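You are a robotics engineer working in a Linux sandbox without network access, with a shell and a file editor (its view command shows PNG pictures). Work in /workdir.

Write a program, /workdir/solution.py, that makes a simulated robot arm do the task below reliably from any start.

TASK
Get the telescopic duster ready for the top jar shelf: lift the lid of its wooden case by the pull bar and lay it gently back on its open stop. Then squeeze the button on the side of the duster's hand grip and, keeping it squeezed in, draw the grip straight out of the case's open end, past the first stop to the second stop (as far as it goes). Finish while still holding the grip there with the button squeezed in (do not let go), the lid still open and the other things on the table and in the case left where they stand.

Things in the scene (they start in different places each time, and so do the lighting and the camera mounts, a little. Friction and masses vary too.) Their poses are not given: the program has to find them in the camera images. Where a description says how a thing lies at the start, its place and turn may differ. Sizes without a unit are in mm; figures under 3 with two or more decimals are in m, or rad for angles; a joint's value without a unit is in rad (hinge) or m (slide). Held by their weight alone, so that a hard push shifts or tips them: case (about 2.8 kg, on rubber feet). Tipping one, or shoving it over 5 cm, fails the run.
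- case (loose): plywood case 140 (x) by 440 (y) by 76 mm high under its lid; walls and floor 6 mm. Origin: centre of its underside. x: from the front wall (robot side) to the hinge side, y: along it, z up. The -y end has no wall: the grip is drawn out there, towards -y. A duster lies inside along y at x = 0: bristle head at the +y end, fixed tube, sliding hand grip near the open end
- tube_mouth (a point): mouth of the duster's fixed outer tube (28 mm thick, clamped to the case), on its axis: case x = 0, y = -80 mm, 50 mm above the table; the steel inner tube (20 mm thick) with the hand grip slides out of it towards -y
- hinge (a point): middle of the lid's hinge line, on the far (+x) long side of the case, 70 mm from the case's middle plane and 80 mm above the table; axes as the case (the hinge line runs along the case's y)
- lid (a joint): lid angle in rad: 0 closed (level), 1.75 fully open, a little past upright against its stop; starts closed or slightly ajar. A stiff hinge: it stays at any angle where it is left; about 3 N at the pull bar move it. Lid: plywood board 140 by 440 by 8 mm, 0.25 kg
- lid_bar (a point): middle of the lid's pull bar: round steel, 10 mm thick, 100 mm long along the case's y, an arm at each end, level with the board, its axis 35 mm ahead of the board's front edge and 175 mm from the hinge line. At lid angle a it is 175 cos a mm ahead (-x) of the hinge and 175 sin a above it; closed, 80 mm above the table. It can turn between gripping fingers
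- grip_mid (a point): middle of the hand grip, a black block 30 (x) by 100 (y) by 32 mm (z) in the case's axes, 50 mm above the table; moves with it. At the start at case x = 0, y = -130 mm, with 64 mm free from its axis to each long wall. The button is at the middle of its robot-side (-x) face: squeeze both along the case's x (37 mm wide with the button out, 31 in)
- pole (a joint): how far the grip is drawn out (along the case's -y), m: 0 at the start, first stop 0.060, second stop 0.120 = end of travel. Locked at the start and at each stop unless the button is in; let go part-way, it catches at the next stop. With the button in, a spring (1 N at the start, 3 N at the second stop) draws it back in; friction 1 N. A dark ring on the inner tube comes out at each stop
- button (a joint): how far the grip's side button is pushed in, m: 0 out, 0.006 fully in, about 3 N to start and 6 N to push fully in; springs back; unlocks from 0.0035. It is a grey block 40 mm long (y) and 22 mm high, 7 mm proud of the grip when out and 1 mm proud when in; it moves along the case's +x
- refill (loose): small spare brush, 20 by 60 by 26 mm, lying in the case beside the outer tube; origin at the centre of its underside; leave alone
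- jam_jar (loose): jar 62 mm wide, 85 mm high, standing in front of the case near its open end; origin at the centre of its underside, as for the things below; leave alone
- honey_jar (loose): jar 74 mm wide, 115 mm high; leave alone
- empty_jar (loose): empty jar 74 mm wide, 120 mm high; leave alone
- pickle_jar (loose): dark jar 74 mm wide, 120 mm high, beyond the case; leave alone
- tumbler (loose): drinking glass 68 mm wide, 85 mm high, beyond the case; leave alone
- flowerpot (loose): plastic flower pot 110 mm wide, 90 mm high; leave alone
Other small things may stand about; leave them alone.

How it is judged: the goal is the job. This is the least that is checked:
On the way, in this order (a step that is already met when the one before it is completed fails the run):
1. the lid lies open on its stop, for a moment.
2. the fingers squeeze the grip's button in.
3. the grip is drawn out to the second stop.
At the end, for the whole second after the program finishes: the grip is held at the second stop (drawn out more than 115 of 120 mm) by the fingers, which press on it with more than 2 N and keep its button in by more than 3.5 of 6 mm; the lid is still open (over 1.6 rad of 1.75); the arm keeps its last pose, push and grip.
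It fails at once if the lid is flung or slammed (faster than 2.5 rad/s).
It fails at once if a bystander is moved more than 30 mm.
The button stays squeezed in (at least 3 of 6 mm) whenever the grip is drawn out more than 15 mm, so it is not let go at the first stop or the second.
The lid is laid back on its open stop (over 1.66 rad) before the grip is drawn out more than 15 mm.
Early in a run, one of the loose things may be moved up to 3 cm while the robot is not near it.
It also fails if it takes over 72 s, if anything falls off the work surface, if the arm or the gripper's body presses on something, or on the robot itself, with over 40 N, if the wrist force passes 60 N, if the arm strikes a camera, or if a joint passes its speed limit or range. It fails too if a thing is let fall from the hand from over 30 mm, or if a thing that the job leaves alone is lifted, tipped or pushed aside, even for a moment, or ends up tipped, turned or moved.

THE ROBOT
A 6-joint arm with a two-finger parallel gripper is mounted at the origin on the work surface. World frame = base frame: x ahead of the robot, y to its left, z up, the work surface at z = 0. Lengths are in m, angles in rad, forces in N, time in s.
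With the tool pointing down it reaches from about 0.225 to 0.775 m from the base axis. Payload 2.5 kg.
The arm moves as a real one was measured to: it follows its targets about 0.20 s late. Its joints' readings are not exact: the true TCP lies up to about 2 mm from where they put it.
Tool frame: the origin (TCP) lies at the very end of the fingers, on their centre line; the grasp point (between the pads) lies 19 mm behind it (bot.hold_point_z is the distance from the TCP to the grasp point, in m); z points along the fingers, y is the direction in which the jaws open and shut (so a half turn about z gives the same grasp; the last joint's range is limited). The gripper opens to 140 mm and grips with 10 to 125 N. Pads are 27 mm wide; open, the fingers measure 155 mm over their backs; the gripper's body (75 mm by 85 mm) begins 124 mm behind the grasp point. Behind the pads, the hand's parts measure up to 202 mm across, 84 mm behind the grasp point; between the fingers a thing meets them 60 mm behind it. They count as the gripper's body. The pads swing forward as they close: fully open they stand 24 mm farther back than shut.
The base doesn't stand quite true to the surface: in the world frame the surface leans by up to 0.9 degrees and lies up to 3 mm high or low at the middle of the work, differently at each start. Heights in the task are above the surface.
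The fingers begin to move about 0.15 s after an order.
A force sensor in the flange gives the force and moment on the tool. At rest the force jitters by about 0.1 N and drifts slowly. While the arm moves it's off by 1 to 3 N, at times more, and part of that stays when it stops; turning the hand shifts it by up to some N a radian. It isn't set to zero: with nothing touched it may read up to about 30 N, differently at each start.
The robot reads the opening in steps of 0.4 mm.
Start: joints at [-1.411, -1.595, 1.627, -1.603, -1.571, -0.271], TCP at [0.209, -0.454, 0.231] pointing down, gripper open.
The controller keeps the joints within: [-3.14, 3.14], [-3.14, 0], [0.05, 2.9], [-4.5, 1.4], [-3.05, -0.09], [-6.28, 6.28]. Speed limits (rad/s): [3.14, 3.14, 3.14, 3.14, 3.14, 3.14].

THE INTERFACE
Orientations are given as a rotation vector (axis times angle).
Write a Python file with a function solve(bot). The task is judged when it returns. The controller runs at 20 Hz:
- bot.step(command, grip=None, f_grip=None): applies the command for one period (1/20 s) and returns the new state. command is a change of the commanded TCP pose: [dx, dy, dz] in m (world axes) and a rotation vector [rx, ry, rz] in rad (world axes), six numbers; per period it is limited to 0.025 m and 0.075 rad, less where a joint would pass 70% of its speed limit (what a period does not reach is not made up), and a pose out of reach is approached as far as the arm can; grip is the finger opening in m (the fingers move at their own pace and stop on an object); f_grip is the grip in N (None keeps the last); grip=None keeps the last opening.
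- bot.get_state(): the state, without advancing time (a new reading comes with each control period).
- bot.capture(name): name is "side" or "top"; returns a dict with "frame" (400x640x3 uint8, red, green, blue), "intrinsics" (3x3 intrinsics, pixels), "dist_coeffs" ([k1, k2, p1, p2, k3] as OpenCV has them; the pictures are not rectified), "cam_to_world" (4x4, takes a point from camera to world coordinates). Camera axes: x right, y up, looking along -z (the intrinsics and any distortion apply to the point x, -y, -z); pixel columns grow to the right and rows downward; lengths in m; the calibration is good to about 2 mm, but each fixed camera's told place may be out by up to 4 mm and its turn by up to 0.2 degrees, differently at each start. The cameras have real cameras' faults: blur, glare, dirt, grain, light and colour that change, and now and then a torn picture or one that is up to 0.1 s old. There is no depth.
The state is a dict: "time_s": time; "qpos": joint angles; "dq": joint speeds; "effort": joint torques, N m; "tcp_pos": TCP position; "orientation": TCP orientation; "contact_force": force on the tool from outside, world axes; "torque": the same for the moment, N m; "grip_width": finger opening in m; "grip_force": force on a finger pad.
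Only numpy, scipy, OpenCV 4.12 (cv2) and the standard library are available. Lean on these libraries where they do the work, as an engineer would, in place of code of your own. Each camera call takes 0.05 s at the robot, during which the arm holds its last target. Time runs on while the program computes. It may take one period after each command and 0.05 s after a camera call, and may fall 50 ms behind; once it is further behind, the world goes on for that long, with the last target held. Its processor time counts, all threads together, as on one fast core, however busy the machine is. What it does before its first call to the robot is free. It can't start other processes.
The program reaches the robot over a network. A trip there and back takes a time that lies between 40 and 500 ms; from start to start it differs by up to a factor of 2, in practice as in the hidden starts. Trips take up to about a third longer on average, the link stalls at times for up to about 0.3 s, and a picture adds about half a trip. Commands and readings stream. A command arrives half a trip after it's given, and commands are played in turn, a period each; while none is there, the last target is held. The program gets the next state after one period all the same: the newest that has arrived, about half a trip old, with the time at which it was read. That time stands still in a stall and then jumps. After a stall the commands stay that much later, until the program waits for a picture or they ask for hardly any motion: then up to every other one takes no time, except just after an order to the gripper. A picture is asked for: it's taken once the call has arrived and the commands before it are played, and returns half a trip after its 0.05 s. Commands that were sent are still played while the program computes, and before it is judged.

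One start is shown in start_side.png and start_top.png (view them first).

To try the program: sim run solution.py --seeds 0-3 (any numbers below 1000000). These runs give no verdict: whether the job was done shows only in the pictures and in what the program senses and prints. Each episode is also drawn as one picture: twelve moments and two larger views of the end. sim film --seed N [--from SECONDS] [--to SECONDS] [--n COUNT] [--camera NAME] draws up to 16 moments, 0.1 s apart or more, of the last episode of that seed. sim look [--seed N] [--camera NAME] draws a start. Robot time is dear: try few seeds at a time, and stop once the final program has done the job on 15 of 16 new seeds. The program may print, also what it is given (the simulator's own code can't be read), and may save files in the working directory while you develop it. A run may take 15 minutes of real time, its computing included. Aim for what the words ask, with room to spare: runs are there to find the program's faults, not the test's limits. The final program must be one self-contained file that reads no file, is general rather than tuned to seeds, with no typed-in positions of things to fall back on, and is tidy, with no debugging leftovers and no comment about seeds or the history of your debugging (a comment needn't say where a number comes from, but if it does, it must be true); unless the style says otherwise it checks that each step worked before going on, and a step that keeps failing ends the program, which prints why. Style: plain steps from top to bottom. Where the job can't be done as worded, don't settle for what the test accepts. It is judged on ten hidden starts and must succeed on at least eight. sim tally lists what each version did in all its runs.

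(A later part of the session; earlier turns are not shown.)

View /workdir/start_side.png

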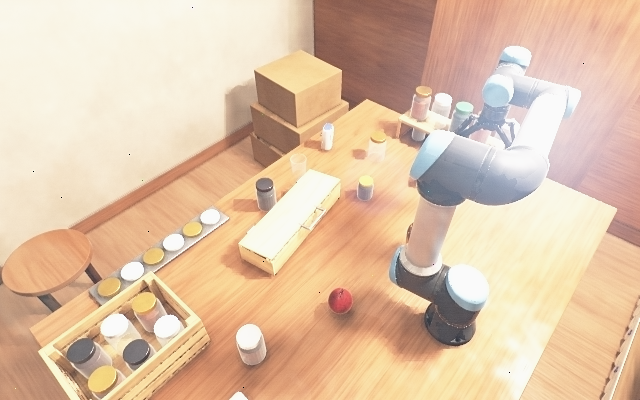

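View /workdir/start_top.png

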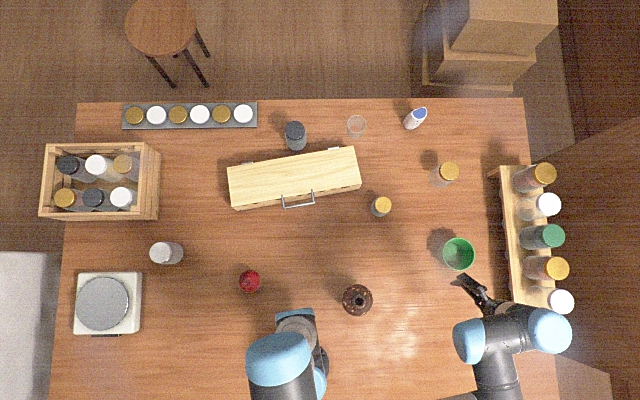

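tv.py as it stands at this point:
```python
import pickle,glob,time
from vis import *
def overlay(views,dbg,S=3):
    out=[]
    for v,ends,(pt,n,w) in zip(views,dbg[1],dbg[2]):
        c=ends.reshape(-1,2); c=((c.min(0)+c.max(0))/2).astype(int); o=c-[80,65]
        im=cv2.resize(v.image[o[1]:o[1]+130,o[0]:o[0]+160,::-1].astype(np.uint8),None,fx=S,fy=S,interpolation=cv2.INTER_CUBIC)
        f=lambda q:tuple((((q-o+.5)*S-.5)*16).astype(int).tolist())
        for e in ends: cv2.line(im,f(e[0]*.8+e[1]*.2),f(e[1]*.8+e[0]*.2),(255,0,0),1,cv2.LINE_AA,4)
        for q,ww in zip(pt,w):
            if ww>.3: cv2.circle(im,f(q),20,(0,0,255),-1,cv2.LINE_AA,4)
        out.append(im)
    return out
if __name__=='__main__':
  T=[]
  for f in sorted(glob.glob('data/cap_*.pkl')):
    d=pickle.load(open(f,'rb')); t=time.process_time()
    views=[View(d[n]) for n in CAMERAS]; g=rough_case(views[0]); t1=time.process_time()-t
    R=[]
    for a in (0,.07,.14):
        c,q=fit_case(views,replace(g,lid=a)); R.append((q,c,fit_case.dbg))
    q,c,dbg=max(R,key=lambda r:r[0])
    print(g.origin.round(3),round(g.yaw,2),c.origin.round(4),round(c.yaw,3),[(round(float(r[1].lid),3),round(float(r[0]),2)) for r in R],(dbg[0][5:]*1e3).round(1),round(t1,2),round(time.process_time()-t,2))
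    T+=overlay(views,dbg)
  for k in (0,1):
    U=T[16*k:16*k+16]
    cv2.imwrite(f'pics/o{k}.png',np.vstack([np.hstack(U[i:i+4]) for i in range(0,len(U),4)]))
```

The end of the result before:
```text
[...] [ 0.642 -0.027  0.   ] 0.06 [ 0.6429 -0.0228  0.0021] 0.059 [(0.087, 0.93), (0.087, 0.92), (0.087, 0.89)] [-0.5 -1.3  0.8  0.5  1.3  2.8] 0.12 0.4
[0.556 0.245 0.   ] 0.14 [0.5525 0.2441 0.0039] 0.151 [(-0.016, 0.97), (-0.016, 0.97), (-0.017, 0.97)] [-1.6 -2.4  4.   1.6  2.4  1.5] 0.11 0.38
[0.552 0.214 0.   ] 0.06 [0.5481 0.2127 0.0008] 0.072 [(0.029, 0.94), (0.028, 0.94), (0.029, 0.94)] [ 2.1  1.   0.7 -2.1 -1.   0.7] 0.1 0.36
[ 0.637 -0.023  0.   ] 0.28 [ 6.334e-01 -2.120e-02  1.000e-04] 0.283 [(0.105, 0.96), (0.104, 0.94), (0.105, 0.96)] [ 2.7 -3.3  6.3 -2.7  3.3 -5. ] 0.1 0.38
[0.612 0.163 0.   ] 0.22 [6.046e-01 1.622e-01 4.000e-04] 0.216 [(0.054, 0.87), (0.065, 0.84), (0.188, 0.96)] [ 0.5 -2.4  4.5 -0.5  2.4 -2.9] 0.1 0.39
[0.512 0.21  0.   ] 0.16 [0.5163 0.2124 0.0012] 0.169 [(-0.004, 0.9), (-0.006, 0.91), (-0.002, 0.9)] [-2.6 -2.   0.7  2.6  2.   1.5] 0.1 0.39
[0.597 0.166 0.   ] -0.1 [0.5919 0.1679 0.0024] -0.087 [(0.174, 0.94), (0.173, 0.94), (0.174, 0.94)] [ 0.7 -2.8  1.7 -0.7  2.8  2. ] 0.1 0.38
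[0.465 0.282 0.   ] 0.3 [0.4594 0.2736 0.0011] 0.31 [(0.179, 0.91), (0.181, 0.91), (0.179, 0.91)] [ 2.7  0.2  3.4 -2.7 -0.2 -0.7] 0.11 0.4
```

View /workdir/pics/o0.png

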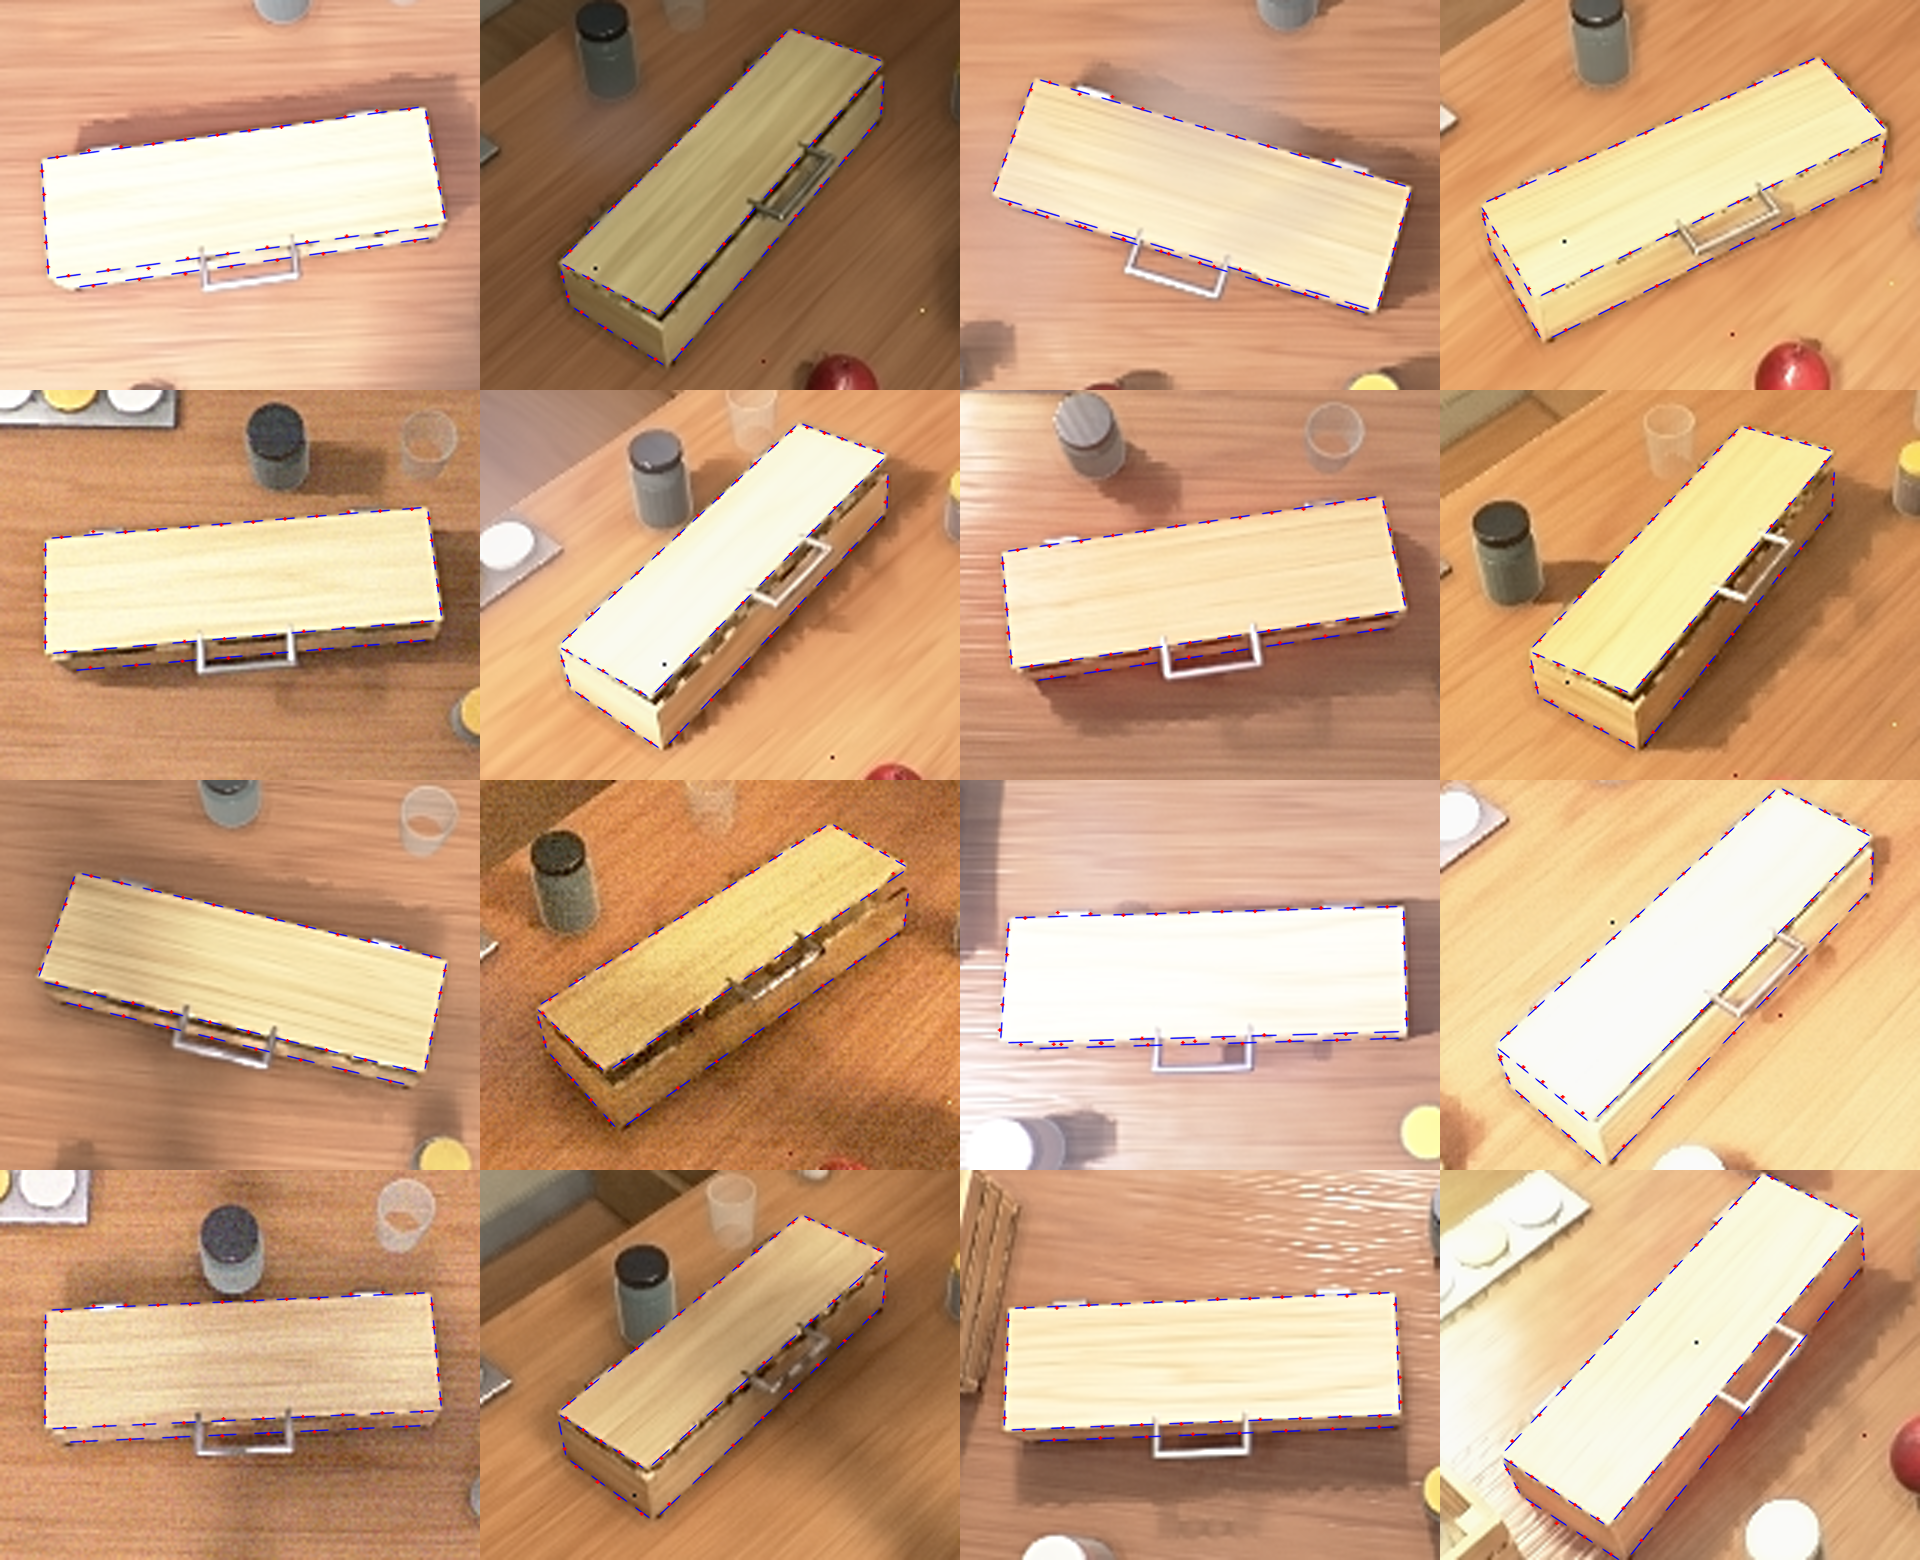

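```bash
cd /workdir; cat > exp_tail.py <<'E'

import pickle,time
LOG=[];PICS={}
class Arm:
    def __init__(s,bot):
        s.bot=bot; s.state=bot.get_state(); s.pos=s.state['tcp_pos'].copy(); s.rot=Rotation.from_rotvec(s.state['orientation']); s.zero=np.zeros(3); s.tag=''
    def step(s,pos=None,turn=np.zeros(3),**k):
        pos=s.pos if pos is None else pos
        s.state=s.bot.step(np.r_[pos-s.pos,turn],**k); s.pos=pos.copy()
        LOG.append(dict(s.state,cmd=s.pos,tag=s.tag,f=s.state['contact_force']-s.zero))
    def wait(s,t,**k):
        for _ in range(round(t*20)): s.step(**k)
    def move(s,goal,rot=None,speed=.25):
        turn=np.zeros(3) if rot is None else (rot*s.rot.inv()).as_rotvec()
        p0=s.pos; n=int(20*max(1.5*np.linalg.norm(goal-p0)/speed,1.5*np.linalg.norm(turn)/.8,.4))
        u=np.linspace(0,1,n+1); u=u*u*(3-2*u)
        for a,b in zip(u,u[1:]): s.step(p0+b*(goal-p0),turn*(b-a))
        if rot is not None: s.rot=rot
    def tare(s):
        F=[]
        for _ in range(5): s.step(); F.append(s.state['contact_force'])
        s.zero=np.mean(F,0)
def look(bot,tag):
    PICS[tag]={n:[bot.capture(n) for _ in range(2)] for n in CAMERAS}
    return [View(PICS[tag][n]) for n in CAMERAS]
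def solve(bot):
    try: run(bot)
    finally: pickle.dump((LOG,PICS),open('/workdir/data/run_%d.pkl'%(time.time()*1000),'wb'))
def run(bot):
    arm=Arm(bot)
    v=look(bot,'start'); g=rough_case(v[0])
    case,q=max((fit_case(v,replace(g,lid=a)) for a in(.03,.11,.19)),key=lambda r:r[1]); print(case,q)
    ex,ey,_=case.axes; PICS['case']=(case.origin,case.yaw,case.lid)
    R=Rotation.from_matrix(np.c_[-ey,-ex,-UP])
    bar=case.to_world(lid_point(case.lid,BAR_RADIUS))-UP*.019
    arm.step(grip=.034,f_grip=15); arm.tag='go'
    arm.move(arm.pos+UP*.07); arm.move(np.r_[bar[:2],.3],R,.4); arm.move(bar+UP*.05); arm.wait(.6)
    v=look(bot,'hover'); print(fit_case(v,case))
    arm.tare(); arm.tag='down'; arm.move(bar,speed=.04); arm.wait(.8); arm.tare(); arm.tag='close'
    for w in np.linspace(.034,0,30): arm.step(grip=w)
    arm.wait(.8); arm.tag='probe'
    for d in (ex,-ex,-ex,ex):
        arm.move(arm.pos+d*.001); arm.wait(.5)
    arm.tag='null'
    for i in range(3):
        d=np.clip(LOG[-1]['f']@ex/6000,-.002,.002)*ex; arm.move(arm.pos+d); case.origin=case.origin+d; arm.wait(.5)
    arm.tag='arc'
    for a in np.r_[np.arange(case.lid,1.65,.01),np.arange(1.65,1.78,.002)]:
        arm.step(case.to_world(lid_point(a,BAR_RADIUS))-UP*.019)
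    arm.wait(.6); arm.tag='rel'; arm.wait(.8,grip=.04); arm.move(arm.pos+UP*.06)
    gp=case.to_world(GRIP_MID+[-.002,0,-.019]); arm.step(grip=.058)
    arm.move(np.r_[gp[:2],arm.pos[2]]); arm.wait(.6)
    v=look(bot,'open'); print(fit_case(v,replace(case,lid=1.75)))
    arm.tare(); arm.tag='down2'; arm.move(gp+UP*.06,speed=.15); arm.move(gp,speed=.04); arm.wait(.6); arm.tare(); arm.tag='close2'
    for w in np.linspace(.058,.02,30): arm.step(grip=w,f_grip=30)
    arm.wait(1); arm.tag='pull'
    for d in np.r_[np.arange(0,.11,.0015),np.arange(.11,.1225,.0003)]: arm.step(gp-ey*d)
    arm.wait(1)
E
cat vis.py exp_tail.py > exp.py; sim run exp.py --seeds 0
cat > pl.py <<'E'
import pickle,glob,sys,numpy as np
np.set_printoptions(suppress=True,linewidth=200,formatter={'float':lambda x:'%7.1f'%x})
L,P=pickle.load(open(sorted(glob.glob('data/run_*'))[int(sys.argv[1])],'rb'))
o,yaw,lid=P['case'];c,s=np.cos(yaw),np.sin(yaw);A=np.array([[c,s,0],[-s,c,0],[0,0,1]])
for l in L[::int(sys.argv[2])]:
    if len(sys.argv)>3 and l['tag'] not in sys.argv[3:]: continue
    print('%-7s %5.2f'%(l['tag'],l['time_s']),A@(l['cmd']-o)*1e3,A@(l['tcp_pos']-o)*1e3,A@l['f'],'%.1f %.1f'%(l['grip_width']*1e3,l['grip_force']))
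E
python3 pl.py -1 5
```

```text
seed 0: ran (49.12 s, 0.51 s of it while the program computed)
  peaks (forces smoothed over 0.04 s; joint_speed as a share of its limit): {'wrist_N': 30.15, 'joint_speed': 0.49}
  printed:
    Case(origin=array([0.5285284 , 0.07628066, 0.00106099]), yaw=np.float64(-0.2961672406081137), lid=np.float64(0.003918833666826556)) 0.8474352
    (Case(origin=array([0.52900687, 0.07632879, 0.00093943]), yaw=np.float64(-0.2978257998884892), lid=np.float64(0.006657803954344796)), np.float32(0.7615866))
    (Case(origin=array([5.24762650e-01, 7.82035630e-02, 5.10179319e-04]), yaw=np.float64(-0.300036850047055), lid=np.float64(1.7521531724941681)), np.float32(0.842303))
seed 0 drawn, picture: /workdir/pics/film_15_0.png
1 run
         0.90 [ -151.0  -600.8   230.1] [ -150.9  -600.8   230.1] [    1.6     7.9   -11.5] 140.1 0.0
go       1.14 [ -151.0  -600.8   278.0] [ -151.0  -600.6   234.4] [    1.5     8.4   -13.8] 117.6 0.0
go       1.38 [ -150.7  -597.4   300.1] [ -150.7  -601.4   275.7] [    1.6     9.6   -11.2] 57.4 0.0
go       1.64 [ -148.0  -561.7   300.0] [ -150.3  -594.4   297.7] [    2.2     7.2   -10.3] 34.1 0.0
go       1.89 [ -142.9  -495.4   299.9] [ -147.4  -558.5   299.9] [    3.4     7.7   -11.4] 34.1 0.0
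go       2.15 [ -136.2  -408.4   299.7] [ -141.4  -490.4   300.3] [    1.5     8.1   -12.6] 34.1 0.0
go       2.39 [ -128.7  -310.4   299.5] [ -134.1  -406.8   300.2] [    3.7     6.0   -12.9] 34.1 0.0
go       2.65 [ -121.2  -211.5   299.4] [ -125.7  -306.7   299.8] [    6.0     7.5   -11.6] 34.1 0.0
go       2.89 [ -114.3  -121.5   299.2] [ -118.5  -212.6   299.4] [    7.1     5.1   -10.7] 34.1 0.0
go       3.14 [ -108.8   -50.2   299.0] [ -112.3  -124.1   299.4] [    7.6     7.0   -11.5] 34.1 0.0
go       3.39 [ -105.6    -7.7   299.0] [ -107.8   -53.9   299.3] [    7.6     5.9   -11.3] 34.1 0.0
go       3.64 [ -105.0    -0.0   294.6] [ -105.5   -12.4   299.1] [    8.3     6.1   -13.3] 34.1 0.0
go       3.89 [ -105.0    -0.0   254.1] [ -104.8    -1.2   291.7] [    9.4     6.3   -11.6] 34.1 0.0
go       4.14 [ -105.0    -0.0   192.6] [ -104.3     0.0   253.4] [    9.5     4.1   -11.9] 34.1 0.0
go       4.39 [ -105.0    -0.0   136.3] [ -104.0     0.2   194.6] [    7.7     6.8   -12.0] 34.1 0.0
go       4.64 [ -105.0    -0.0   111.7] [ -104.4     0.1   140.4] [   10.3     6.2   -12.6] 34.1 0.0
go       4.89 [ -105.0    -0.0   111.7] [ -105.0    -0.0   115.3] [    9.3     6.0   -12.1] 34.1 0.0
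go       5.14 [ -105.0    -0.0   111.7] [ -105.0     0.0   112.0] [    8.8     5.6   -12.1] 34.1 0.0
go       5.96 [ -105.0    -0.0   111.7] [ -105.0    -0.0   111.7] [    8.7     5.9   -11.9] 34.1 0.0
down     6.21 [ -105.0    -0.0   110.8] [ -105.0    -0.0   111.7] [    0.0    -0.2    -0.1] 34.1 0.0
down     6.46 [ -105.0    -0.0   105.7] [ -104.9    -0.0   110.4] [    0.1    -0.1    -0.1] 34.1 0.0
down     6.70 [ -105.0    -0.0    97.5] [ -104.9     0.0   105.6] [    0.9     0.5     0.3] 34.1 0.0
down     6.97 [ -105.0    -0.0    87.7] [ -105.0    -0.0    97.0] [   -0.1    -0.3     0.1] 34.1 0.0
down     7.21 [ -105.0    -0.0    77.7] [ -104.9    -0.0    87.7] [   -0.1     0.3     0.0] 34.1 0.0
down     7.46 [ -105.0    -0.0    69.1] [ -105.0    -0.0    77.9] [   -0.1     0.6     0.1] 34.1 0.0
down     7.72 [ -105.0    -0.0    63.3] [ -104.9    -0.0    69.2] [    0.4     0.6    -0.4] 34.1 0.0
down     7.97 [ -105.0    -0.0    61.7] [ -105.0     0.0    63.6] [    0.1    -0.1    -0.1] 34.1 0.0
down     8.21 [ -105.0    -0.0    61.7] [ -105.0    -0.0    61.9] [    0.1     0.3     0.4] 34.1 0.0
down     8.46 [ -105.0    -0.0    61.7] [ -105.0    -0.0    61.7] [    0.3     0.3     0.2] 34.1 0.0
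down     8.71 [ -105.0    -0.0    61.7] [ -105.0    -0.0    61.7] [    0.4    -0.1     0.2] 34.1 0.0
down     8.96 [ -105.0    -0.0    61.7] [ -105.0    -0.0    61.7] [    0.5     0.2     0.3] 34.1 0.0
close    9.21 [ -105.0    -0.0    61.7] [ -105.0     0.0    61.7] [   -0.2    -0.2     0.0] 34.1 0.0
close    9.45 [ -105.0    -0.0    61.7] [ -105.0     0.0    61.7] [    0.0     0.0    -0.1] 28.2 0.0
close    9.71 [ -105.0    -0.0    61.7] [ -105.0    -0.0    61.7] [    0.0     0.2    -0.0] 22.9 0.0
close    9.96 [ -105.0    -0.0    61.7] [ -105.0    -0.0    61.7] [    0.2    -0.1     0.2] 17.2 0.0
close   10.22 [ -105.0    -0.0    61.7] [ -105.0    -0.0    61.7] [   -0.1    -0.2     0.1] 10.9 0.0
close   10.45 [ -105.0    -0.0    61.7] [ -105.1    -0.0    61.7] [   -0.9    -0.1     0.4] 9.2 14.9
close   10.71 [ -105.0    -0.0    61.7] [ -105.1    -0.0    61.7] [   -0.9    -0.3     0.3] 9.2 14.9
close   10.97 [ -105.0    -0.0    61.7] [ -105.1    -0.0    61.7] [   -1.0    -0.2     0.7] 9.2 14.9
close   11.22 [ -105.0    -0.0    61.7] [ -105.1    -0.0    61.7] [   -1.2    -0.1     0.0] 9.2 14.9
probe   11.47 [ -104.5     0.0    61.7] [ -105.1    -0.0    61.7] [   -1.3    -0.3     0.5] 9.2 14.9
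probe   11.71 [ -104.0    -0.0    61.7] [ -104.9    -0.1    61.5] [   -3.8    -0.6     1.0] 9.2 14.9
probe   11.97 [ -104.0    -0.0    61.7] [ -104.9    -0.0    61.3] [   -6.2    -0.5     0.6] 9.2 15.0
probe   12.21 [ -104.0    -0.0    61.7] [ -104.8    -0.1    61.3] [   -6.6    -0.8     0.9] 9.2 15.0
probe   12.46 [ -104.8    -0.0    61.7] [ -104.9    -0.0    61.3] [   -5.6    -0.4    -0.3] 9.2 14.9
probe   12.71 [ -105.0    -0.0    61.7] [ -105.1    -0.0    61.4] [   -0.5     0.4    -2.6] 9.2 14.7
probe   12.96 [ -105.0    -0.0    61.7] [ -105.1    -0.0    61.5] [    0.8     0.6    -2.5] 9.2 14.8
probe   13.22 [ -105.3    -0.0    61.7] [ -105.1    -0.0    61.5] [    0.8     0.5    -2.6] 9.2 14.8
probe   13.47 [ -106.0     0.0    61.7] [ -105.2    -0.0    61.7] [    2.6     0.8    -2.9] 9.2 14.8
probe   13.72 [ -106.0     0.0    61.7] [ -105.3    -0.0    61.9] [    5.7     0.6    -3.0] 9.2 14.9
probe   13.96 [ -106.0     0.0    61.7] [ -105.4    -0.0    61.9] [    6.0     0.6    -2.6] 9.2 14.9
probe   14.20 [ -105.3    -0.0    61.7] [ -105.3    -0.0    61.9] [    6.1     0.8    -2.8] 9.2 14.9
probe   14.47 [ -105.0    -0.0    61.7] [ -105.1    -0.0    61.8] [    1.3    -0.5     0.4] 9.2 15.1
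probe   14.72 [ -105.0    -0.0    61.7] [ -105.0    -0.0    61.7] [   -0.5    -0.7     0.5] 9.2 15.2
null    14.96 [ -105.0    -0.0    61.7] [ -105.1    -0.0    61.7] [   -0.9    -0.3     0.3] 9.2 15.2
null    15.21 [ -105.1    -0.0    61.7] [ -105.0    -0.0    61.7] [   -0.6    -0.6    -0.2] 9.2 15.1
null    15.46 [ -105.1    -0.0    61.7] [ -105.1    -0.1    61.7] [    0.4    -0.1    -0.3] 9.2 15.1
null    15.72 [ -105.1    -0.0    61.7] [ -105.1    -0.0    61.7] [    0.5    -0.2    -0.8] 9.2 15.1
null    15.95 [ -105.1    -0.0    61.7] [ -105.1    -0.0    61.7] [    0.4    -0.0    -0.7] 9.2 15.1
null    16.21 [ -105.1    -0.0    61.7] [ -105.1    -0.0    61.7] [   -0.2    -0.4    -0.6] 9.2 15.1
null    16.40 [ -105.1    -0.0    61.7] [ -105.1    -0.1    61.7] [   -0.4    -0.6    -0.3] 9.2 15.1
null    16.71 [ -105.1    -0.0    61.7] [ -105.0    -0.1    61.7] [   -0.0    -0.2     0.0] 9.2 15.1
null    16.97 [ -105.1    -0.0    61.7] [ -105.0    -0.0    61.7] [   -0.3    -0.6    -0.3] 9.2 15.1
null    17.22 [ -105.1    -0.0    61.7] [ -105.1    -0.0    61.7] [    0.1    -0.3    -0.5] 9.2 15.1
null    17.47 [ -105.1    -0.0    61.7] [ -105.1    -0.0    61.7] [    0.2    -0.6    -0.3] 9.2 15.1
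arc     17.71 [ -105.0     0.0    65.2] [ -105.1    -0.0    61.7] [   -0.1    -0.7    -0.6] 9.2 15.1
arc     17.96 [ -104.6    -0.0    73.9] [ -105.0    -0.0    65.6] [    1.4     0.4    -3.1] 9.2 14.9
arc     18.21 [ -103.8    -0.0    82.6] [ -104.4    -0.1    73.7] [    2.3    -1.0    -5.0] 9.2 14.8
arc     18.38 [ -102.5    -0.0    91.3] [ -103.8    -0.2    79.4] [    4.4    -0.1    -3.8] 9.2 14.8
arc     18.72 [ -100.7    -0.0    99.9] [ -102.2    -0.2    89.1] [    7.1    -0.6    -5.5] 9.2 14.9
arc     18.96 [  -98.6    -0.0   108.3] [ -100.5    -0.2    96.9] [    9.6    -0.6    -6.3] 9.2 15.0
arc     19.22 [  -96.0    -0.0   116.7] [  -98.4    -0.3   105.6] [    8.9    -0.3    -6.2] 9.2 15.0
arc     19.46 [  -93.0    -0.0   124.9] [  -96.2    -0.3   113.6] [    8.7    -0.5    -7.4] 9.2 15.0
arc     19.72 [  -89.6    -0.0   133.0] [  -93.3    -0.3   122.1] [    8.6    -0.9    -7.5] 9.2 15.1
arc     19.96 [  -85.8    -0.0   140.9] [  -90.2    -0.3   129.9] [    8.9    -0.7    -7.8] 9.2 15.1
arc     20.21 [  -81.6    -0.0   148.5] [  -86.7    -0.3   137.8] [    8.1    -0.6    -9.4] 9.2 15.1
arc     20.46 [  -77.1    -0.0   156.0] [  -82.7    -0.3   145.5] [    8.1    -0.3   -10.0] 9.2 15.1
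arc     20.71 [  -72.1    -0.0   163.2] [  -78.3    -0.3   152.9] [    8.4    -0.1   -11.1] 9.2 15.1
arc     20.96 [  -66.8    -0.0   170.2] [  -73.6    -0.3   160.2] [    8.7    -0.5   -10.8] 9.2 14.9
arc     21.21 [  -61.2    -0.0   176.9] [  -68.5    -0.3   167.1] [    7.2    -0.7   -10.3] 9.2 14.8
arc     21.47 [  -55.3    -0.0   183.3] [  -62.8    -0.3   174.1] [    7.6    -0.8   -12.5] 9.2 14.7
arc     21.71 [  -49.0    -0.0   189.4] [  -57.3    -0.3   180.3] [    7.1    -0.6   -12.9] 9.2 14.6
arc     21.97 [  -42.4    -0.0   195.2] [  -51.0    -0.3   186.7] [    6.1    -0.1   -12.9] 9.2 14.5
arc     22.15 [  -35.6    -0.0   200.6] [  -46.3    -0.3   190.9] [    6.3    -0.2   -13.8] 9.2 14.5
arc     22.46 [  -28.5    -0.0   205.7] [  -38.6    -0.3   197.4] [    5.8     0.0   -13.6] 9.2 14.6
arc     22.71 [  -21.1    -0.0   210.5] [  -32.9    -0.3   201.7] [    6.6    -0.4   -14.4] 9.2 14.5
arc     22.96 [  -13.5    -0.0   214.8] [  -25.9    -0.3   206.5] [    4.1    -0.8   -14.7] 9.2 14.5
arc     23.21 [   -5.7    -0.0   218.8] [  -18.5    -0.4   211.0] [    3.8    -0.5   -14.6] 9.2 14.5
arc     23.46 [    2.3    -0.0   222.4] [  -10.9    -0.4   215.2] [    3.8    -1.2   -14.4] 9.2 14.5
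arc     23.72 [   10.4    -0.0   225.6] [   -2.9    -0.4   219.0] [    2.6    -1.3   -14.6] 9.2 14.5
arc     23.95 [   18.7    -0.0   228.3] [    4.5    -0.4   222.1] [    3.3    -1.2   -15.5] 9.2 14.5
arc     24.06 [   27.1    -0.0   230.7] [    8.0    -0.4   223.5] [    2.2    -1.3   -17.2] 9.2 14.4
arc     24.46 [   35.7    -0.0   232.6] [   20.4    -0.4   227.5] [    1.3    -2.1   -17.0] 9.2 14.4
arc     24.72 [   44.3     0.0   234.1] [   28.3    -0.4   229.6] [   -0.1    -2.1   -17.1] 9.2 14.5
arc     24.97 [   53.0    -0.0   235.2] [   36.6    -0.4   231.3] [    0.1    -1.4   -17.5] 9.2 14.4
arc     25.21 [   61.7    -0.0   235.8] [   45.0    -0.4   232.6] [   -0.3    -1.8   -15.5] 9.2 14.5
arc     25.47 [   70.4    -0.0   236.0] [   53.9    -0.4   233.7] [   -1.1    -1.4   -15.9] 9.2 14.5
arc     25.71 [   79.2    -0.0   235.8] [   62.3    -0.4   234.2] [   -3.1    -2.0   -14.1] 9.2 14.6
arc     25.78 [   84.4    -0.0   235.4] [   64.9    -0.3   234.3] [   -2.4    -1.2   -14.8] 9.2 14.5
arc     26.21 [   86.2    -0.0   235.2] [   79.5    -0.3   234.1] [   -3.2    -2.3   -14.1] 9.2 14.5
arc     26.46 [   87.9    -0.0   235.1] [   83.5    -0.3   233.8] [   -3.7    -1.9   -12.8] 9.2 14.5
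arc     26.71 [   89.7     0.0   234.9] [   85.5    -0.3   233.7] [   -3.7    -1.9   -13.3] 9.2 14.5
arc     26.92 [   91.4    -0.0   234.7] [   87.0    -0.3   233.6] [   -3.7    -1.8   -13.1] 9.2 14.5
arc     27.21 [   93.1    -0.0   234.4] [   89.0    -0.3   233.3] [   -4.2    -1.8   -12.8] 9.2 14.5
arc     27.46 [   94.9     0.0   234.2] [   90.7    -0.3   233.1] [   -3.9    -1.7   -12.5] 9.2 14.5
arc     27.71 [   96.6    -0.0   234.0] [   92.4    -0.3   233.0] [   -4.4    -1.6   -11.9] 9.2 14.5
arc     27.96 [   98.3     0.0   233.7] [   94.2    -0.3   232.7] [   -4.3    -1.9   -12.4] 9.2 14.5
arc     28.21 [  100.1    -0.0   233.4] [   95.9    -0.3   232.5] [   -4.4    -1.1   -12.1] 9.2 14.5
arc     28.42 [  101.8    -0.0   233.1] [   97.1    -0.3   232.2] [   -8.4    -1.8    -9.2] 9.2 14.8
arc     28.72 [  103.5    -0.0   232.7] [   99.0    -0.2   232.0] [   -8.0    -1.5    -9.0] 9.2 14.8
arc     28.96 [  105.2    -0.0   232.4] [  100.6    -0.2   231.7] [   -8.2    -1.7    -7.9] 9.2 14.9
arc     29.21 [  106.2    -0.0   232.2] [  102.3    -0.2   231.5] [   -8.2    -2.4    -8.0] 9.2 14.9
arc     29.46 [  106.2    -0.0   232.2] [  104.1    -0.2   231.2] [   -8.6    -1.8    -7.3] 9.2 15.0
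arc     29.71 [  106.2    -0.0   232.2] [  104.9    -0.2   231.1] [   -8.2    -1.9    -7.1] 9.2 15.0
rel     29.97 [  106.2    -0.0   232.2] [  105.1    -0.2   231.1] [   -0.4     0.5    -2.0] 11.3 1.6
rel     30.15 [  106.2    -0.0   232.2] [  106.3     0.0   232.2] [   -0.2    -0.3    -0.2] 40.1 0.0
rel     30.46 [  106.2    -0.0   232.2] [  106.3    -0.0   232.2] [   -0.1     0.1    -0.0] 40.1 0.0
rel     30.71 [  106.2    -0.0   262.2] [  106.2    -0.0   233.3] [   -0.7     0.1    -1.1] 40.1 0.0
rel     30.96 [  106.2    -0.0   292.2] [  106.6     0.0   264.3] [   -0.7    -0.9     1.5] 40.1 0.0
rel     31.21 [   89.3   -20.3   292.2] [  105.3    -1.5   289.0] [    0.5     0.7     0.2] 57.4 0.0
rel     31.46 [   52.1   -65.0   292.2] [   87.3   -23.2   292.0] [   -0.9     1.1     1.0] 58.1 0.0
rel     31.72 [   14.8  -109.7   292.2] [   50.9   -67.7   292.8] [   -1.3     1.2    -0.8] 58.1 0.0
rel     31.82 [   -2.1  -130.0   292.2] [   35.8   -85.9   292.9] [    1.2     1.1    -0.1] 58.1 0.0
rel     32.21 [   -2.1  -130.0   292.2] [    3.6  -123.5   292.3] [    0.1     0.1    -0.4] 58.1 0.0
rel     32.47 [   -2.1  -130.0   292.2] [   -1.5  -129.4   292.2] [   -0.2     0.1    -0.2] 58.1 0.0
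rel     33.26 [   -2.1  -130.0   292.2] [   -2.1  -130.0   292.2] [    0.1    -0.1    -0.1] 58.1 0.0
down2   33.51 [   -2.1  -130.0   289.0] [   -2.1  -130.0   292.2] [   -0.3     0.2     0.3] 58.1 0.0
down2   33.76 [   -2.1  -130.0   271.3] [   -2.0  -130.0   287.6] [    0.2     0.2    -0.2] 58.1 0.0
down2   34.01 [   -2.1  -130.0   242.2] [   -1.9  -130.0   270.1] [    0.1    -0.1     1.8] 58.1 0.0
down2   34.26 [   -2.1  -130.0   206.6] [   -1.8  -130.0   241.6] [   -0.3    -1.3     0.2] 58.1 0.0
down2   34.39 [   -2.1  -130.0   169.1] [   -1.7  -130.0   223.4] [   -1.2    -1.0    -0.4] 58.1 0.0
down2   34.76 [   -2.1  -130.0   134.5] [   -1.8  -130.0   181.7] [    1.0     0.5     1.3] 58.1 0.0
down2   35.01 [   -2.1  -130.0   107.3] [   -1.8  -130.0   150.0] [    0.2    -0.0    -1.1] 58.1 0.0
down2   35.27 [   -2.1  -130.0    92.5] [   -1.9  -130.0   118.8] [   -0.2    -1.0     0.2] 58.1 0.0
down2   35.51 [   -2.1  -130.0    90.2] [   -2.1  -130.0    99.0] [   -0.2    -0.4     0.5] 58.1 0.0
down2   35.77 [   -2.1  -130.0    86.0] [   -2.1  -130.0    91.2] [   -0.1    -0.2    -0.2] 58.1 0.0
down2   36.01 [   -2.1  -130.0    78.9] [   -2.1  -130.0    87.2] [   -0.1     0.2     0.8] 58.1 0.0
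down2   36.26 [   -2.1  -130.0    69.9] [   -2.1  -130.0    80.8] [   -0.9    -0.1    -0.7] 58.1 0.0
down2   36.52 [   -2.1  -130.0    60.0] [   -2.1  -130.0    72.0] [    1.0     0.0    -0.4] 58.1 0.0
down2   36.77 [   -2.1  -130.0    50.2] [   -2.1  -130.0    62.3] [   -0.3     0.0     0.3] 58.1 0.0
down2   37.01 [   -2.1  -130.0    41.5] [   -2.0  -130.0    52.9] [    0.7     0.4    -0.1] 58.1 0.0
down2   37.26 [   -2.1  -130.0    34.9] [   -2.1  -130.0    43.9] [   -0.0    -0.3     0.7] 58.1 0.0
down2   37.51 [   -2.1  -130.0    31.3] [   -2.1  -130.0    36.7] [    0.1    -0.4    -0.6] 58.1 0.0
down2   37.76 [   -2.1  -130.0    31.0] [   -2.1  -130.0    32.3] [   -0.2    -0.3     0.3] 58.1 0.0
down2   38.01 [   -2.1  -130.0    31.0] [   -2.1  -130.0    31.1] [   -0.1     0.3    -0.0] 58.1 0.0
down2   38.27 [   -2.1  -130.0    31.0] [   -2.1  -130.0    31.0] [    0.0     0.0    -0.0] 58.1 0.0
close2  38.51 [   -2.1  -130.0    31.0] [   -2.1  -130.0    31.0] [   -0.4    -0.1     0.0] 58.1 0.0
close2  38.77 [   -2.1  -130.0    31.0] [   -2.1  -130.0    31.0] [   -0.0     0.0     0.1] 56.7 0.0
close2  39.01 [   -2.1  -130.0    31.0] [   -2.1  -130.0    31.0] [   -0.1    -0.1     0.1] 50.3 0.0
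close2  39.27 [   -2.1  -130.0    31.0] [   -2.4  -130.0    31.0] [   -4.2     0.2     3.3] 46.5 1.9
close2  39.51 [   -2.1  -130.0    31.0] [   -2.5  -130.0    31.0] [   -5.5     0.1     4.6] 39.8 2.6
close2  39.76 [   -2.1  -130.0    31.0] [   -3.5  -130.0    30.9] [  -21.6    -0.9    21.6] 33.8 10.6
close2  40.01 [   -2.1  -130.0    31.0] [   -3.4  -130.0    31.1] [  -19.9    -0.5    21.8] 29.9 29.3
close2  40.27 [   -2.1  -130.0    31.0] [   -3.4  -130.0    31.2] [  -19.9    -0.5    21.8] 29.9 29.3
close2  40.52 [   -2.1  -130.0    31.0] [   -3.4  -130.0    31.2] [  -19.6    -0.4    21.8] 29.9 29.3
close2  40.76 [   -2.1  -130.0    31.0] [   -3.4  -130.0    31.1] [  -19.6    -0.4    21.7] 29.9 29.3
pull    41.01 [   -2.1  -130.0    31.0] [   -3.4  -130.0    31.2] [  -20.0    -0.3    21.8] 29.9 29.3
pull    41.27 [   -2.1  -137.5    31.0] [   -3.3  -131.1    31.2] [  -19.1     2.6    21.4] 29.9 29.3
pull    41.50 [   -2.1  -145.0    31.0] [   -3.3  -137.0    31.1] [  -19.2     2.8    19.8] 29.9 29.2
pull    41.75 [   -2.1  -152.5    31.0] [   -3.4  -144.4    31.0] [  -18.0     3.2    19.2] 29.9 29.2
pull    42.02 [   -2.1  -160.0    31.0] [   -3.3  -152.4    31.0] [  -16.9     3.1    16.9] 29.9 29.2
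pull    42.26 [   -2.1  -167.5    31.0] [   -3.3  -159.4    31.0] [  -16.2     3.1    17.0] 29.9 29.1
pull    42.51 [   -2.1  -175.0    31.0] [   -3.3  -166.9    31.0] [  -15.6     2.6    15.3] 29.9 29.1
pull    42.76 [   -2.1  -182.5    31.0] [   -3.3  -174.4    30.9] [  -14.8     3.1    14.0] 29.9 29.1
pull    43.02 [   -2.1  -190.0    31.0] [   -3.3  -182.1    30.9] [  -14.3     3.4    12.9] 29.9 29.1
pull    43.27 [   -2.1  -197.5    31.0] [   -3.2  -189.6    30.8] [  -13.2     3.4    11.7] 29.9 29.2
pull    43.51 [   -2.1  -205.0    31.0] [   -3.2  -196.8    30.8] [  -12.7     3.8    10.5] 29.9 29.2
pull    43.76 [   -2.1  -212.5    31.0] [   -3.2  -204.3    30.7] [  -12.0     3.9     9.6] 29.9 29.2
pull    44.02 [   -2.1  -220.0    31.0] [   -3.2  -212.0    30.7] [  -11.2     3.0     8.3] 29.9 29.2
pull    44.27 [   -2.1  -227.5    31.0] [   -3.2  -217.0    30.7] [  -10.3     4.0     6.8] 29.9 29.2
pull    44.51 [   -2.1  -235.0    31.0] [   -3.2  -223.8    30.7] [   -9.4     4.7     5.7] 29.9 29.2
pull    44.76 [   -2.1  -240.3    31.0] [   -3.2  -231.3    30.6] [   -9.3     3.8     4.4] 29.9 29.2
pull    45.01 [   -2.1  -241.8    31.0] [   -3.1  -237.9    30.6] [   -7.9     3.7     4.2] 29.9 29.2
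pull    45.26 [   -2.1  -243.3    31.0] [   -3.1  -240.5    30.6] [   -7.9     4.0     3.4] 29.9 29.2
pull    45.51 [   -2.1  -244.8    31.0] [   -3.2  -242.1    30.5] [   -8.1     3.8     3.0] 29.9 29.2
pull    45.77 [   -2.1  -246.3    31.0] [   -3.1  -243.6    30.6] [   -8.2     4.4     3.0] 29.9 29.2
pull    46.01 [   -2.1  -247.8    31.0] [   -3.1  -245.1    30.5] [   -7.7     4.6     2.6] 29.9 29.2
pull    46.26 [   -2.1  -249.3    31.0] [   -3.1  -246.6    30.5] [   -7.2     4.0     2.6] 29.9 29.2
pull    46.52 [   -2.1  -250.8    31.0] [   -3.1  -248.2    30.5] [   -7.5     4.4     1.8] 29.9 29.2
pull    46.77 [   -2.1  -252.3    31.0] [   -3.1  -249.7    30.5] [   -7.3     4.2     2.2] 29.9 29.2
pull    47.01 [   -2.1  -252.3    31.0] [   -3.1  -250.3    30.5] [   -7.5    11.7     4.0] 29.9 29.4
pull    47.26 [   -2.1  -252.3    31.0] [   -2.9  -250.6    30.5] [   -4.9    12.9     2.6] 29.9 29.6
pull    47.52 [   -2.1  -252.3    31.0] [   -2.9  -250.6    30.5] [   -4.5    12.9     2.3] 29.9 29.7
pull    47.76 [   -2.1  -252.3    31.0] [   -2.9  -250.7    30.5] [   -4.5    13.2     2.5] 29.9 29.7
```

View /workdir/pics/film_15_0.png

```bash
cd /workdir; cat > tv2.py <<'E'
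from tv import *
L,P=pickle.load(open(sorted(glob.glob('data/run_*'))[-1],'rb'))
c=Case(*P['case']);T=[]
for tag,a in(('hover',c.lid),('open',1.75)):
    v=[View(P[tag][n]) for n in CAMERAS]; print(fit_case(v,replace(c,lid=a)),fit_case.dbg[0][5:]); T.append(np.hstack(overlay(v,fit_case.dbg,5)))
cv2.imwrite('pics/o.png',np.vstack(T))
E
python3 tv2.py
```

View /workdir/pics/o.png

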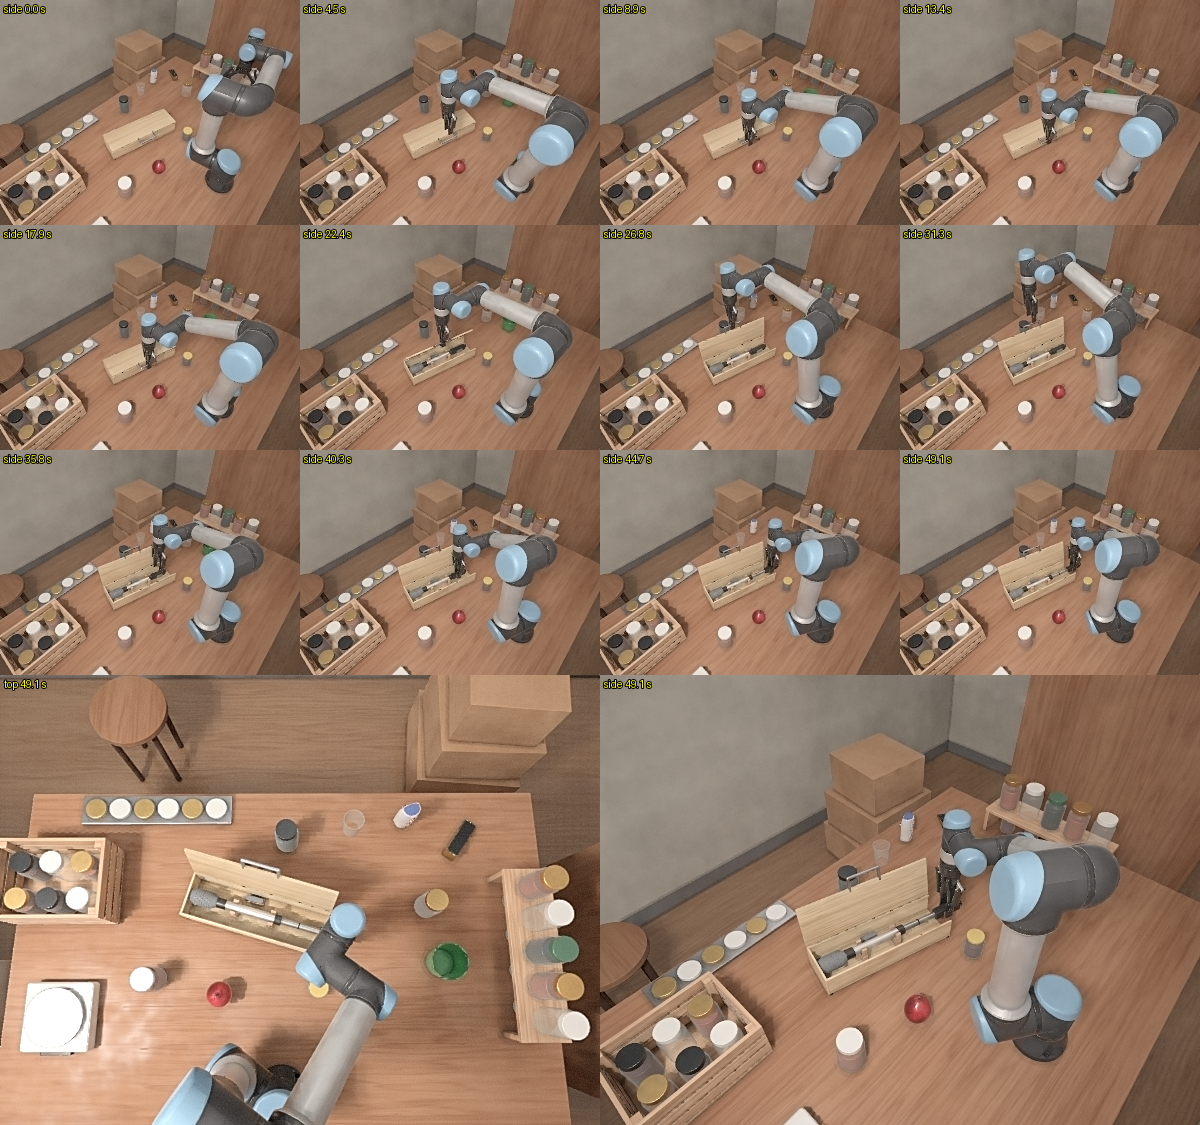

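```text
(Case(origin=array([0.52900687, 0.07632879, 0.00093943]), yaw=np.float64(-0.2978257998884892), lid=np.float64(0.006657803954344796)), np.float32(0.7615866)) [ 0.00261525  0.00052026  0.00613916 -0.00261525 -0.00052026 -0.0019566 ]
(Case(origin=array([5.24845359e-01, 7.80385551e-02, 4.39226569e-04]), yaw=np.float64(-0.29931801904356536), lid=np.float64(1.7509391907281697)), np.float32(0.84219015)) [ 0.00251185  0.0005091   0.00390916 -0.00251185 -0.0005091  -0.00234525]
```

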